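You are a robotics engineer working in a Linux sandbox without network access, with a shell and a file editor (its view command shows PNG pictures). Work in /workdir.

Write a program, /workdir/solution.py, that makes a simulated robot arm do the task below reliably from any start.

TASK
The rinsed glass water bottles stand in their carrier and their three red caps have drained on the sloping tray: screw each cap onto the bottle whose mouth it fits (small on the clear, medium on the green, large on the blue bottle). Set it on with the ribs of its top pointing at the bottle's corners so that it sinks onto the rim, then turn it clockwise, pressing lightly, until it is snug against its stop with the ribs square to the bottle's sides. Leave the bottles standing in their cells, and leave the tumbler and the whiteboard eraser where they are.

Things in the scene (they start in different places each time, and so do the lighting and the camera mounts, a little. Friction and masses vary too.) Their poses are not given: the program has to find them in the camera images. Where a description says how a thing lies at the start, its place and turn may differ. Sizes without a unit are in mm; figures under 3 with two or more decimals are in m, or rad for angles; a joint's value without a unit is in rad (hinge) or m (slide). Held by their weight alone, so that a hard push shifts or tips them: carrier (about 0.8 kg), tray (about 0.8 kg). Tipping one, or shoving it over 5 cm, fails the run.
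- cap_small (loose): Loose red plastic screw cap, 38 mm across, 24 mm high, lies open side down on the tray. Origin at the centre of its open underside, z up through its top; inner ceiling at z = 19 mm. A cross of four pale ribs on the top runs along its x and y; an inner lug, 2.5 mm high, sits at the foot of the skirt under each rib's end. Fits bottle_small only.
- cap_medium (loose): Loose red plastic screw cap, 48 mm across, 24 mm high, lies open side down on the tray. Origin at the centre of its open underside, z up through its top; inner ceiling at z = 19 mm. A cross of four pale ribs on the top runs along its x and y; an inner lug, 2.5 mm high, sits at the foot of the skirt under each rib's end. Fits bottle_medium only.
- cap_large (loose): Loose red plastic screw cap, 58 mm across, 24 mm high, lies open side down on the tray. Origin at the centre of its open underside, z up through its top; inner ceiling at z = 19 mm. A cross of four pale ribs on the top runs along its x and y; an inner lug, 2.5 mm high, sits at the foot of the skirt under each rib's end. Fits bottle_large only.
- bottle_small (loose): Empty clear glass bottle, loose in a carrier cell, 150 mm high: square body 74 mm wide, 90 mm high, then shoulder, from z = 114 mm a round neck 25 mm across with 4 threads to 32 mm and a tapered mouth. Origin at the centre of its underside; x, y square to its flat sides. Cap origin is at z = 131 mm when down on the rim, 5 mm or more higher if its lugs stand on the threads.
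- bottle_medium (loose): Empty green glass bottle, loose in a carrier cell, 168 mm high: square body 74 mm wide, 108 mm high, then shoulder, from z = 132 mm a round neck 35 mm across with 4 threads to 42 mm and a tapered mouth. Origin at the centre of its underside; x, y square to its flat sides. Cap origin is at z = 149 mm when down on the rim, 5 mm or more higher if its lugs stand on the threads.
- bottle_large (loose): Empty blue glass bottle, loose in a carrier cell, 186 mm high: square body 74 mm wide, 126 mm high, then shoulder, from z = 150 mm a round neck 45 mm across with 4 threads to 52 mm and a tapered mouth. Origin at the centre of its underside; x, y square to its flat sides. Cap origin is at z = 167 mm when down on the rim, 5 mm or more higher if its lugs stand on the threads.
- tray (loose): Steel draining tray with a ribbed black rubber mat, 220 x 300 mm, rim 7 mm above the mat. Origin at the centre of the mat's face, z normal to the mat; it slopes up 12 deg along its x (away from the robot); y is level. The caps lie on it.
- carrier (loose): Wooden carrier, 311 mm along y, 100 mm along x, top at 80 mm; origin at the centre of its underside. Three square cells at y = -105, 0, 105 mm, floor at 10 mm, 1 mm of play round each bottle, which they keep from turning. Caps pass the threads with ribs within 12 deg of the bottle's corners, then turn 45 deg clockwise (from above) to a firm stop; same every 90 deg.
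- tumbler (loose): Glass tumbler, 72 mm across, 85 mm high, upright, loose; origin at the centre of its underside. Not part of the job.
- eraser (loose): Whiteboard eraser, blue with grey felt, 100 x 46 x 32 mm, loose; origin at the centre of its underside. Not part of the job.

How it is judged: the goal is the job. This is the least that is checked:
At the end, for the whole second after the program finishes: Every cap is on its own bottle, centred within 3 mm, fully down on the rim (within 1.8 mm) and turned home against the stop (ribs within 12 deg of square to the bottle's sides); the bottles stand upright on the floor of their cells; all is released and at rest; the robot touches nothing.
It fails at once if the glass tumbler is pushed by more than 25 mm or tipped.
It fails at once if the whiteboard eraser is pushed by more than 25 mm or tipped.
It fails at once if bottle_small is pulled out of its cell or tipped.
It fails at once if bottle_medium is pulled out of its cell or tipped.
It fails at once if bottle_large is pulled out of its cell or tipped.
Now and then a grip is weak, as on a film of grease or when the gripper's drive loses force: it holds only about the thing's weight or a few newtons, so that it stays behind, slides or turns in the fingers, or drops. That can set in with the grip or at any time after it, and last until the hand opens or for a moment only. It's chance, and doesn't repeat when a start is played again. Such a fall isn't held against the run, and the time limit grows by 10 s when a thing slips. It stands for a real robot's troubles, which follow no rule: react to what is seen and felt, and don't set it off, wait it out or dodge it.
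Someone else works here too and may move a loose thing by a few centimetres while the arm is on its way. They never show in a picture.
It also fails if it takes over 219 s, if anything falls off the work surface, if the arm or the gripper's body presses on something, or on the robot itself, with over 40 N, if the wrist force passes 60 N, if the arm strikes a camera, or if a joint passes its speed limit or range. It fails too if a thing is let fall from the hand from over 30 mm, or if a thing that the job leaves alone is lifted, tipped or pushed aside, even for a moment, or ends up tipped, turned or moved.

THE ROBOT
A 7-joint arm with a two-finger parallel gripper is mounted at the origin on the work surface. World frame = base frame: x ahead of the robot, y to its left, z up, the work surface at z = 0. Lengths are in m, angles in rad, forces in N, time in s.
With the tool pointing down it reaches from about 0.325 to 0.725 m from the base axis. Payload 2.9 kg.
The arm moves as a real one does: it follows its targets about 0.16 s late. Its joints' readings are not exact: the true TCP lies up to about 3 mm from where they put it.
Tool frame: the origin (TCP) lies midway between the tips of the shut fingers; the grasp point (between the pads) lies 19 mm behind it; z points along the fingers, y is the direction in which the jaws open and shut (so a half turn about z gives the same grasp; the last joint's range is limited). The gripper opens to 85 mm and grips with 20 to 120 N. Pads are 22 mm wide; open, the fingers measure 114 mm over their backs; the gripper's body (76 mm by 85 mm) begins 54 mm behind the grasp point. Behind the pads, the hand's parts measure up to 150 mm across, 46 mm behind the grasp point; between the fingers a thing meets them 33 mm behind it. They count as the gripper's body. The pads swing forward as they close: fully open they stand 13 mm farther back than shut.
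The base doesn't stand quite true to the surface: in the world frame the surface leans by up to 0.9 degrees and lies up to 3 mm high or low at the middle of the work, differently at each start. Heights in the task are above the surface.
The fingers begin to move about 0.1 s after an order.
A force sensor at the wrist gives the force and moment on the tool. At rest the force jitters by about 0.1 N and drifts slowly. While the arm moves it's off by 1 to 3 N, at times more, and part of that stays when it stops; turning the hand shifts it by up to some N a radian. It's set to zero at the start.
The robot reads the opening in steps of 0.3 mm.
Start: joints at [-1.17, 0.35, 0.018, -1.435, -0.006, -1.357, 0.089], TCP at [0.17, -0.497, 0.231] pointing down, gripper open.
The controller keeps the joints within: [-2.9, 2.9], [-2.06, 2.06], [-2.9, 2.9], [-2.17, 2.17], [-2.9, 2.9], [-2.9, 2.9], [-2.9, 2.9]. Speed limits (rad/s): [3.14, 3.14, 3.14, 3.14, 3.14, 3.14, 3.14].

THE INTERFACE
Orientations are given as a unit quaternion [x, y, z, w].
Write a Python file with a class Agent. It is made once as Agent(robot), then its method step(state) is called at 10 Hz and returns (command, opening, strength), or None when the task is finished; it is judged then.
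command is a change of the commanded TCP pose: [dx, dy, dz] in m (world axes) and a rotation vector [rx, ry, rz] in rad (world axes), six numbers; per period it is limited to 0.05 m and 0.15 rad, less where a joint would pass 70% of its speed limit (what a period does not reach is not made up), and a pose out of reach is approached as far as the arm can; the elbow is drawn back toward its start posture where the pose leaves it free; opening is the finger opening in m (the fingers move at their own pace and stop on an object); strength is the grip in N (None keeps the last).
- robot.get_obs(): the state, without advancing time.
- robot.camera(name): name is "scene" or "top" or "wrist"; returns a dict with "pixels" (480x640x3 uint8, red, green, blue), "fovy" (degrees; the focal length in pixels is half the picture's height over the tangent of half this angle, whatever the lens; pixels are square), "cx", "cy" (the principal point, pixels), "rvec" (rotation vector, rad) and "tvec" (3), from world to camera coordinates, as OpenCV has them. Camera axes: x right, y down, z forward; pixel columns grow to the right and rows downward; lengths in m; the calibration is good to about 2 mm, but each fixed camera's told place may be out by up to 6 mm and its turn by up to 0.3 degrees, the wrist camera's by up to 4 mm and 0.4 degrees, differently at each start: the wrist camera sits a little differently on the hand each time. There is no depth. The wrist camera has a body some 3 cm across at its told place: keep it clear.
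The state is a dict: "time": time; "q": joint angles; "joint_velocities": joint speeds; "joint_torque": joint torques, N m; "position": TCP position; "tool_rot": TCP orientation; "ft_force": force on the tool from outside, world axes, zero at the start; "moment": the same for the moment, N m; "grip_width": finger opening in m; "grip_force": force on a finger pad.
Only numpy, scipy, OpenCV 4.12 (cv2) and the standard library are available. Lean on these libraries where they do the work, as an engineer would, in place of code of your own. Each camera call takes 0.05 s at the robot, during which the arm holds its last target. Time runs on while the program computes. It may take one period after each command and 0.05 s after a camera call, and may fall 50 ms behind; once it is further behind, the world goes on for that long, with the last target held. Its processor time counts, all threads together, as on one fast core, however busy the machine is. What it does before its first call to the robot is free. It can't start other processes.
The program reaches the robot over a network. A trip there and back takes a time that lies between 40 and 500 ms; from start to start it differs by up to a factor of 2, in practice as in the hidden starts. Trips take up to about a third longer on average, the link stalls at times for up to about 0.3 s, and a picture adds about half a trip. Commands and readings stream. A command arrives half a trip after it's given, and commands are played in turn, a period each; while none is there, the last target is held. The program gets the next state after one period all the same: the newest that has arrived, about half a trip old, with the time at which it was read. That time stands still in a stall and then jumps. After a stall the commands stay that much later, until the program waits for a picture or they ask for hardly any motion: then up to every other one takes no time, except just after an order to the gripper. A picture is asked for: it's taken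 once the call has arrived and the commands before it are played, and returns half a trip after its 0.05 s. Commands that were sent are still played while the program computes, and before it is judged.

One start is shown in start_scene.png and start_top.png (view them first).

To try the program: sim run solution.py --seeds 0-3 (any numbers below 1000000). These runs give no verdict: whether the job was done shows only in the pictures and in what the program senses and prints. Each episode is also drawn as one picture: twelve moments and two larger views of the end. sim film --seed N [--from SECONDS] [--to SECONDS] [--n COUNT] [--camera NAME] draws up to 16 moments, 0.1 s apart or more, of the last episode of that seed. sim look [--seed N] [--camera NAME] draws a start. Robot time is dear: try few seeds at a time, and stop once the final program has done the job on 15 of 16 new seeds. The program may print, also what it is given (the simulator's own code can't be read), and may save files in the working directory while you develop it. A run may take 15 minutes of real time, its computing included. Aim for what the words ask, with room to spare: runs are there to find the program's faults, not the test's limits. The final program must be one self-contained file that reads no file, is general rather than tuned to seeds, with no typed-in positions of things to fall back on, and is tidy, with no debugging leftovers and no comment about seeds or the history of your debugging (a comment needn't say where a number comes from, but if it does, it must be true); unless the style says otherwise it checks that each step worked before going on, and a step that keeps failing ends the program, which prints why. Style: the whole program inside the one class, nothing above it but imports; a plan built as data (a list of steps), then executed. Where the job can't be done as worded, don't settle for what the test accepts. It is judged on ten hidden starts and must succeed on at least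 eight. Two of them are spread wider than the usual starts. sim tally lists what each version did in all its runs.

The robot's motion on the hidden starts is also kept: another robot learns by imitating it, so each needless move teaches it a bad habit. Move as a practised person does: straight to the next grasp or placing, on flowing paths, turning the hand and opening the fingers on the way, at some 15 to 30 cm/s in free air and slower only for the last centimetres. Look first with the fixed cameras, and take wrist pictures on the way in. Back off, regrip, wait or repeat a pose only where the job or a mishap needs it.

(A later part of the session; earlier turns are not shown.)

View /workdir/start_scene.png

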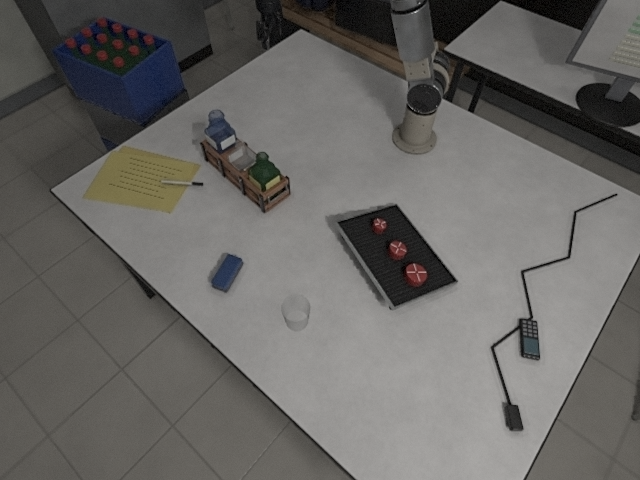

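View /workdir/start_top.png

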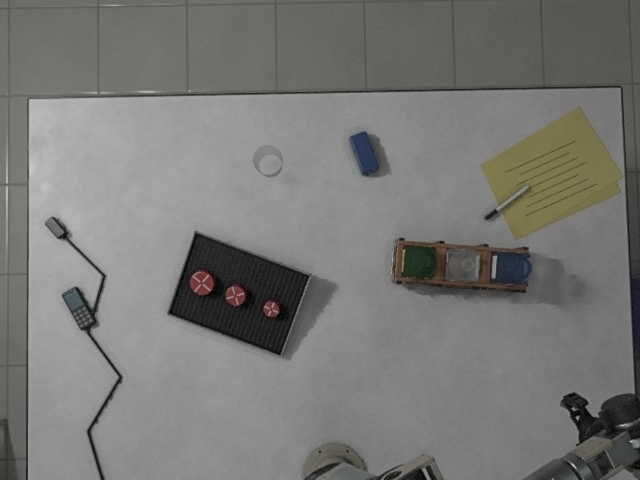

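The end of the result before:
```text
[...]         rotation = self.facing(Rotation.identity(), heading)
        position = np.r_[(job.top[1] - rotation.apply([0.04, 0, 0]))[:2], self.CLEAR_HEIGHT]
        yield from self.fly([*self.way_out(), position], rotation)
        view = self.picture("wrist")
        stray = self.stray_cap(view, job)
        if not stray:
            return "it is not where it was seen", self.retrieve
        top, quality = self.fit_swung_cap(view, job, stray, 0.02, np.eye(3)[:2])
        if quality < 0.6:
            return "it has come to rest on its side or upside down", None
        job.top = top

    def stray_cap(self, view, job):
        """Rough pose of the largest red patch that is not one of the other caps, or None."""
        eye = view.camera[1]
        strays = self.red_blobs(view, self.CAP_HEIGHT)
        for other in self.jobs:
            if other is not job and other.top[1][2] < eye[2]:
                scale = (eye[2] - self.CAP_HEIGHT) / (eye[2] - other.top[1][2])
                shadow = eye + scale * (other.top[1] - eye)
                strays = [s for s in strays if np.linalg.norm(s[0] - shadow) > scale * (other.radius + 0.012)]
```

```bash
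cd /workdir; cat > inj4.part <<'E'
    def go(s, pose):
        j = [j for j in s.jobs if any(p[1] is j for p in s.plan)][:1]
        if j and s.phase == 'bring' and not hasattr(j[0], 'inj'):
            j = j[0]
            if pose[1][2] - j.top[1][2] > 0.004:
                j.inj = 1; s.opening = 2 * j.radius + 0.012; print('INJECT drop', pose[1])
        return Base.go(s, pose)
    def lost(s, job):
        job.skip = {'small': 0, 'medium': 1, 'large': 2}[job.name] * (not hasattr(job, 'skip'))
        return 'slipped', s.retrieve
    def stray_cap(s, view, job):
        if getattr(job, 'skip', 0): job.skip -= 1; return None
        return Base.stray_cap(s, view, job)
E
cat src.py dev.part inj4.part > inj.py; sim run inj.py --seeds 21 | grep -v 'bias\|printed'
```

```text
seed 21: ran (97.52 s, 0.53 s of it while the program computed)
  peaks (forces smoothed over 0.04 s; joint_speed as a share of its limit): {'wrist_N': 18.2, 'joint_speed': 0.38}
    cap small 0.91 [-5.29 -2.98  0.79] [611.13 209.86  54.88]
    INJECT drop [0.61 0.2  0.06]
    9.8 s, small cap: slipped.
    search wrist [0.6  0.19 0.05]
    closer [0.6  0.21 0.05] 0.825 [0.6  0.21 0.06] [-17.   -11.57  -2.9 ]
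    cap small 0.95 [ 0.47 -0.4  -4.37] [596.09 209.51  52.33]
    held 0.85 [ -0.94   0.42 -19.78]
    carrier 0.94 [-6.12 -1.65  5.24] [ 439.2  -305.84   85.24] [-9.78  0.29  0.35]
    seated 0.3 -1.7 [-0.31  0.85  3.51]
    turned [-6.46 -3.06] [ 0.03 -0.6   9.53]
    final 0.85 [1.54 0.95 0.05] [-0.09  0.17 -0.07]
    cap medium 0.94 [-3.99 -2.88  3.49] [591.36 132.62  57.21]
    INJECT drop [0.59 0.13 0.07]
    38.3 s, medium cap: slipped.
    search wrist None
    search top [0.58 0.14 0.05]
    closer [0.58 0.14 0.05] 0.825 [0.58 0.14 0.06] [-38.44 -11.55  -2.94]
    cap medium 0.92 [ 0.61 -0.78 -3.5 ] [576.77 135.34  54.29]
    held 0.74 [ -0.32   0.36 -19.21]
    carrier 0.88 [ 0.29 -0.32  0.76] [ 439.49 -306.16   86.  ] [-9.55  0.15 -0.02]
    seated -1.0 -2.4 [0.26 0.81 2.79]
    turned [-3.94 -1.42] [ 2.86 -1.6   2.43]
    final 0.81 [2.   0.1  0.09] [-0.25  0.22 -0.17]
    cap large 0.94 [-2.44 -2.85  5.27] [568.12  43.65  58.45]
    INJECT drop [0.57 0.04 0.07]
    66.2 s, large cap: slipped.
    search wrist None
    search top None
    search top [0.56 0.05 0.05]
    closer [0.56 0.05 0.05] 0.8333333333333334 [0.56 0.05 0.06] [-19.22 -11.58  -2.92]
    cap large 0.93 [ 0.59 -1.1  -3.03] [557.23  46.15  56.58]
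    held 0.72 [ -0.27   0.4  -20.56]
    carrier 0.95 [ 1.12 -0.31  1.06] [ 440.61 -306.46   87.06] [-9.61  0.17  0.05]
    86.2 s, large cap: the grip is weak.
    final 0.72 [1.47 0.4  2.31] [-44.56   0.23  -0.12]
    87.4 s, large cap: it is not snug (2 mm above the rim, 45 deg to turn).
    seated 1.7 -1.5 [-0.02  1.36  5.47]
    turned [-3.71 -0.9 ] [ 1.58 -0.75 -0.99]
    final 0.87 [0.94 0.03 1.44] [-0.28  0.39 -0.11]
    All three caps are screwed on.
    grasp Fz -0.4..1.4 lat 1.6; bring Fz -1.9..7.9 lat 3.1; seat Fz -0.6..1.3 lat 1.4; turn Fz -1.9..18.0 lat 4.4; WEAK at 80.1 +0.3 g=6.6; 
    saved r2159464
seed 21 drawn, picture: /workdir/pics/film_45_21.png
1 run
```

```bash
cd /workdir; sim run solution.py --seeds 22-25
```

```text
seed 22: ran (55.57 s, 0.31 s of it while the program computed)
  peaks (forces smoothed over 0.04 s; joint_speed as a share of its limit): {'wrist_N': 16.33, 'joint_speed': 0.36}
  printed:
    All three caps are screwed on.
seed 23: ran (57.2 s, 0.37 s of it while the program computed)
  peaks (forces smoothed over 0.04 s; joint_speed as a share of its limit): {'wrist_N': 18.43, 'joint_speed': 0.29}
  printed:
    All three caps are screwed on.
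seed 24: ran (63.59 s, 0.33 s of it while the program computed)
  peaks (forces smoothed over 0.04 s; joint_speed as a share of its limit): {'wrist_N': 18.94, 'joint_speed': 0.29}
  printed:
    19.0 s, small cap: it is not snug (-1 mm above the rim, 7 deg to turn).
    All three caps are screwed on.
seed 25: ran (63.76 s, 0.27 s of it while the program computed)
  peaks (forces smoothed over 0.04 s; joint_speed as a share of its limit): {'wrist_N': 19.77, 'joint_speed': 0.33}
  printed:
    51.9 s, large cap: the grip is weak.
    53.1 s, large cap: it is not snug (1 mm above the rim, 45 deg to turn).
    All three caps are screwed on.
seed 22 drawn, picture: /workdir/pics/film_49_22.png
seed 23 drawn, picture: /workdir/pics/film_49_23.png
seed 24 drawn, picture: /workdir/pics/film_49_24.png
seed 25 drawn, picture: /workdir/pics/film_49_25.png
4 run
```

View /workdir/pics/film_49_24.png

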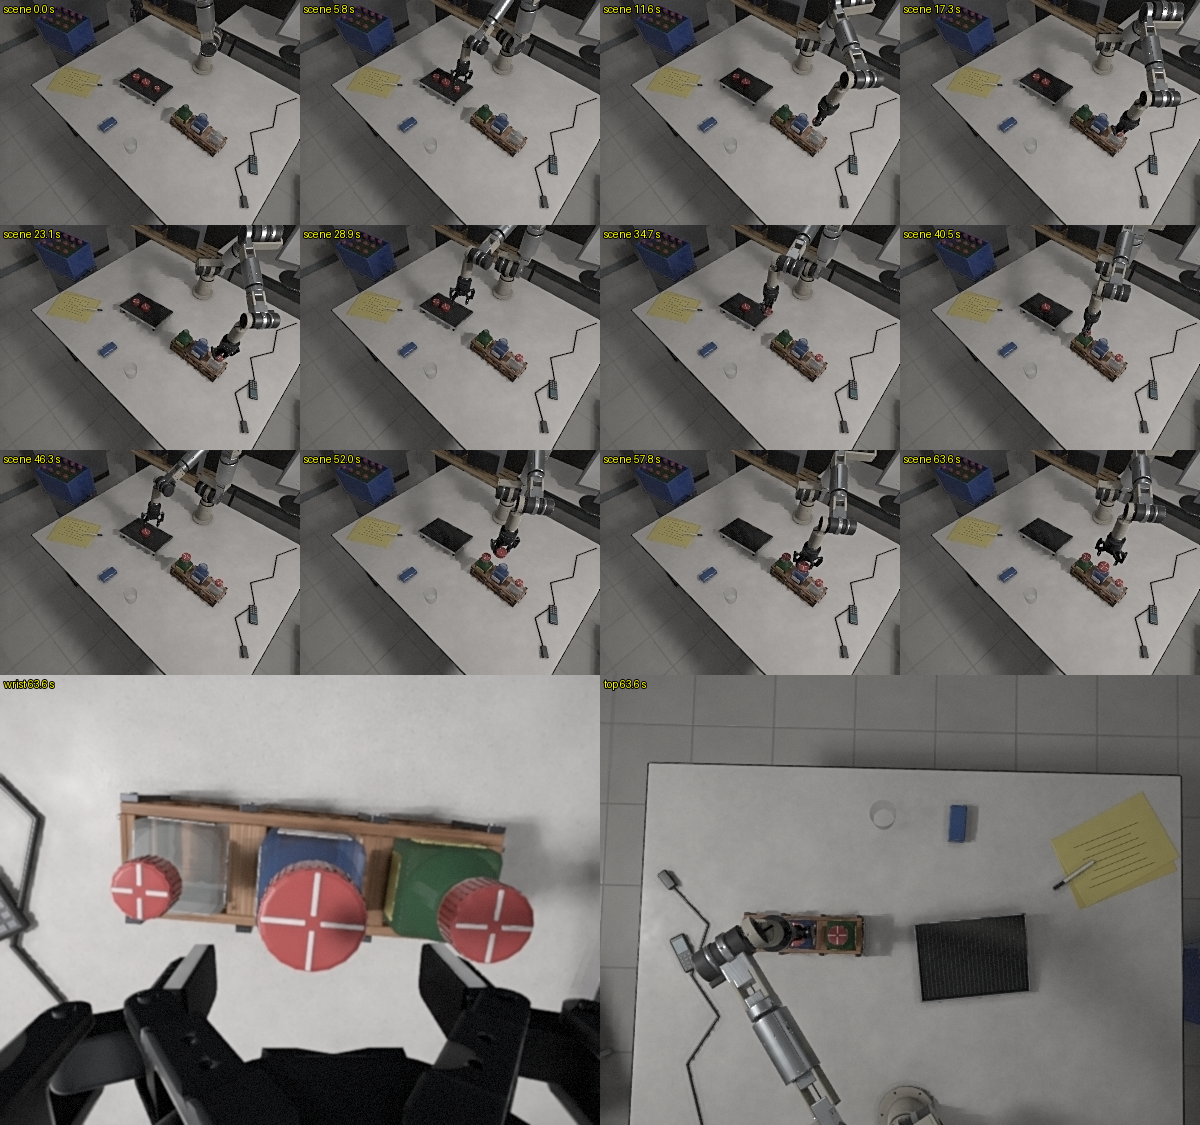

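```bash
cd /workdir; sim run solution.py --seeds 26-31
```

```text
seed 26: ran (56.23 s, 0.31 s of it while the program computed)
  peaks (forces smoothed over 0.04 s; joint_speed as a share of its limit): {'wrist_N': 18.72, 'joint_speed': 0.49}
  printed:
    All three caps are screwed on.
seed 27: ran (53.11 s, 0.42 s of it while the program computed)
  peaks (forces smoothed over 0.04 s; joint_speed as a share of its limit): {'wrist_N': 17.81, 'joint_speed': 0.23}
  printed:
    All three caps are screwed on.
seed 28: ran (54.63 s, 0.43 s of it while the program computed)
  peaks (forces smoothed over 0.04 s; joint_speed as a share of its limit): {'wrist_N': 18.72, 'joint_speed': 0.36}
  printed:
    All three caps are screwed on.
seed 29: ran (57.31 s, 0.32 s of it while the program computed)
  peaks (forces smoothed over 0.04 s; joint_speed as a share of its limit): {'wrist_N': 24.75, 'joint_speed': 0.37}
  printed:
    All three caps are screwed on.
seed 30: ran (56.23 s, 0.47 s of it while the program computed)
  peaks (forces smoothed over 0.04 s; joint_speed as a share of its limit): {'wrist_N': 20.44, 'joint_speed': 0.42}
  printed:
    All three caps are screwed on.
seed 31: ran (58.32 s, 0.33 s of it while the program computed)
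  peaks (forces smoothed over 0.04 s; joint_speed as a share of its limit): {'wrist_N': 22.3, 'joint_speed': 0.34}
  printed:
    All three caps are screwed on.
seed 26 drawn, picture: /workdir/pics/film_55_26.png
seed 27 drawn, picture: /workdir/pics/film_55_27.png
seed 28 drawn, picture: /workdir/pics/film_55_28.png
seed 29 drawn, picture: /workdir/pics/film_55_29.png
seed 30 drawn, picture: /workdir/pics/film_55_30.png
seed 31 drawn, picture: /workdir/pics/film_55_31.png
6 run
```

```bash
cd /workdir; sim run solution.py --seeds 32-37
```

```text
seed 32: ran (56.2 s, 0.31 s of it while the program computed)
  peaks (forces smoothed over 0.04 s; joint_speed as a share of its limit): {'wrist_N': 21.64, 'joint_speed': 0.31}
  printed:
    12.8 s, small cap: the grip is weak.
    13.7 s, small cap: it is not snug (1 mm above the rim, 43 deg to turn).
    All three caps are screwed on.
seed 33: ran (52.59 s, 0.36 s of it while the program computed)
  peaks (forces smoothed over 0.04 s; joint_speed as a share of its limit): {'wrist_N': 17.5, 'joint_speed': 0.24}
  printed:
    All three caps are screwed on.
seed 34: ran (52.5 s, 0.37 s of it while the program computed)
  peaks (forces smoothed over 0.04 s; joint_speed as a share of its limit): {'wrist_N': 17.72, 'joint_speed': 0.34}
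  printed:
    12.7 s, small cap: the grip is weak.
    13.4 s, small cap: it is not snug (1 mm above the rim, 46 deg to turn).
    All three caps are screwed on.
seed 35: ran (53.38 s, 0.35 s of it while the program computed)
  peaks (forces smoothed over 0.04 s; joint_speed as a share of its limit): {'wrist_N': 18.49, 'joint_speed': 0.43}
  printed:
    All three caps are screwed on.
seed 36: ran (60.2 s, 0.31 s of it while the program computed)
  peaks (forces smoothed over 0.04 s; joint_speed as a share of its limit): {'wrist_N': 17.3, 'joint_speed': 0.35}
  printed:
    49.7 s, large cap: the grip is weak.
    50.6 s, large cap: it is not snug (0 mm above the rim, 45 deg to turn).
    All three caps are screwed on.
seed 37: ran (58.44 s, 0.38 s of it while the program computed)
  peaks (forces smoothed over 0.04 s; joint_speed as a share of its limit): {'wrist_N': 21.27, 'joint_speed': 0.36}
  printed:
    24.0 s, medium cap: it slipped out of the fingers.
    All three caps are screwed on.
seed 32 drawn, picture: /workdir/pics/film_61_32.png
seed 33 drawn, picture: /workdir/pics/film_61_33.png
seed 34 drawn, picture: /workdir/pics/film_61_34.png
seed 35 drawn, picture: /workdir/pics/film_61_35.png
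seed 36 drawn, picture: /workdir/pics/film_61_36.png
seed 37 drawn, picture: /workdir/pics/film_61_37.png
6 run
```

```bash
cd /workdir; python - <<'E'
import cv2,numpy as np,glob
I=[]
for s in range(22,38):
    f=[x for x in glob.glob(f'pics/film_*_{s}.png') if x.split('_')[1] in('49','55','61')][0]
    im=cv2.resize(cv2.imread(f)[675:,:600],(480,360),interpolation=cv2.INTER_AREA);cv2.putText(im,str(s),(420,30),0,1,(0,0,255),2);I.append(im)
cv2.imwrite('m.png',np.vstack([np.hstack(I[i:i+4]) for i in range(0,16,4)]))
E
sim tally; grep -n -i 'seed\|DEV\|open(' solution.py; wc -l solution.py
```

View /workdir/m.png

```text
versions 1-4: 18 runs
version 5, dev.py: 1 runs, on seeds 3; peak wrist force 6 N, highest fall 0 mm, largest shift of a thing to be left alone 1 mm
version 6, dev.py: 2 runs, on seeds 3-4; peak wrist force 24 N, highest fall 0 mm, largest shift of a thing to be left alone 1 mm
version 7, dev.py: 6 runs, on seeds 4-9; peak wrist force 20 N, highest fall 1 mm, largest shift of a thing to be left alone 2 mm
version 8, dev.py: 6 runs, on seeds 10-15; peak wrist force 22 N, highest fall 7 mm, largest shift of a thing to be left alone 2 mm
version 9, inj.py: 3 runs, on seeds 12,16-17; peak wrist force 22 N, highest fall 96 mm, largest shift of a thing to be left alone 1 mm
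version 10, dev.py: 3 runs, on seeds 104,109,119; peak wrist force 23 N, highest fall 0 mm, largest shift of a thing to be left alone 0 mm
version 11, inj.py: 1 runs, on seeds 18; peak wrist force 20 N, highest fall 0 mm, largest shift of a thing to be left alone 1 mm
version 12, inj.py: 1 runs, on seeds 19; peak wrist force 19 N, highest fall 1 mm, largest shift of a thing to be left alone 1 mm
version 13, inj.py: 1 runs, on seeds 20; peak wrist force 17 N, highest fall 7 mm, largest shift of a thing to be left alone 1 mm
version 14, dev.py: 2 runs, on seeds 134,157; peak wrist force 21 N, highest fall 0 mm, largest shift of a thing to be left alone 1 mm
version 15, inj.py: 1 runs, on seeds 21; peak wrist force 18 N, highest fall 4 mm, largest shift of a thing to be left alone 1 mm
version 16, solution.py as it stands: 16 runs, on seeds 22-37; peak wrist force 25 N, highest fall 0 mm, largest shift of a thing to be left alone 2 mm
841 solution.py
```

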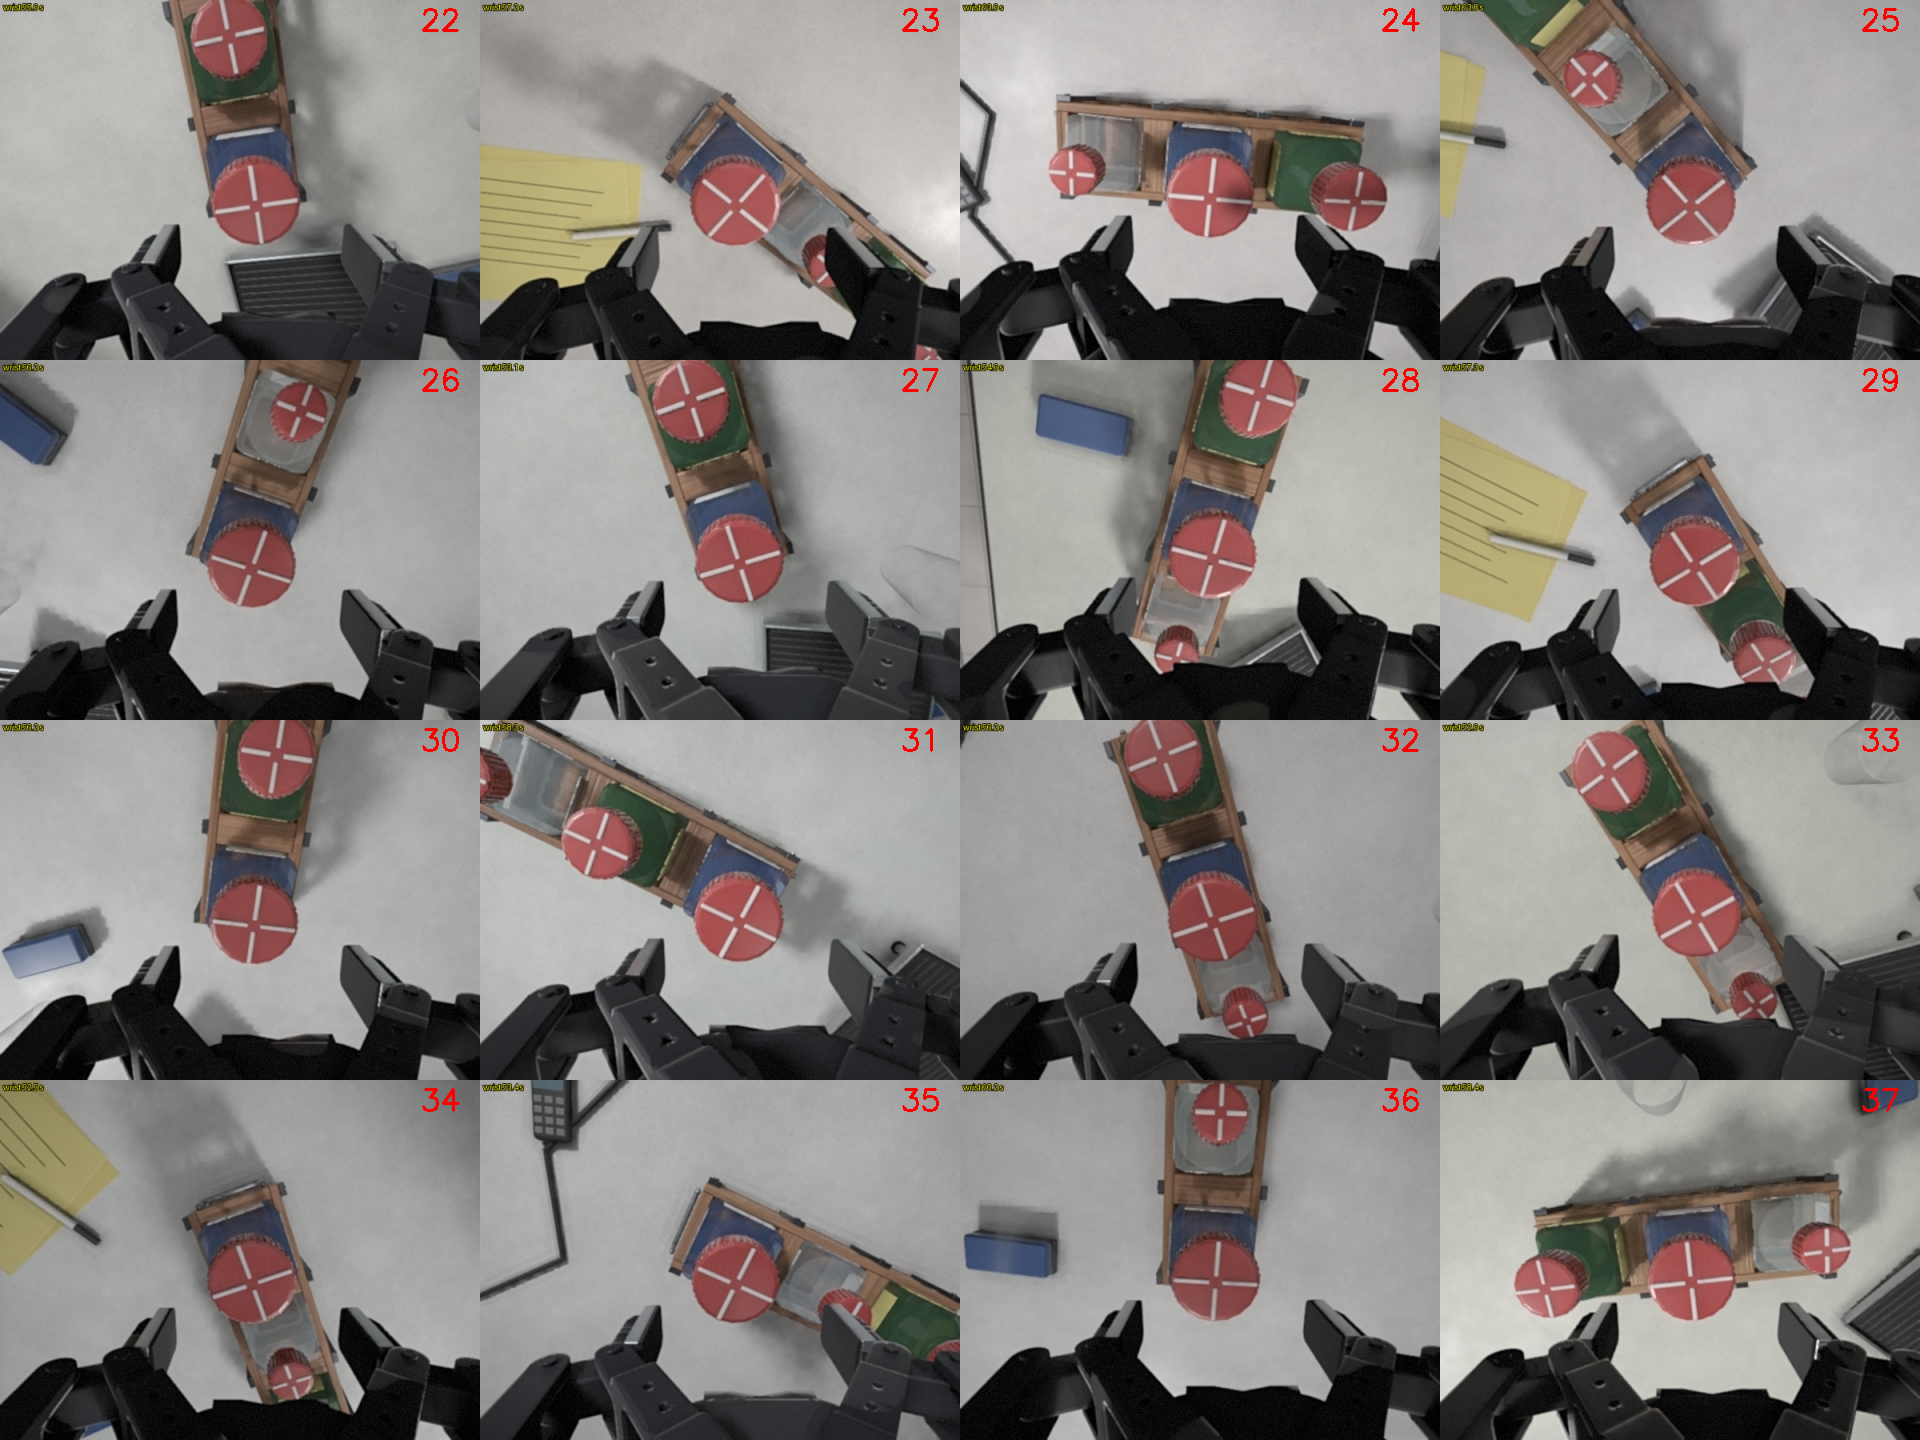

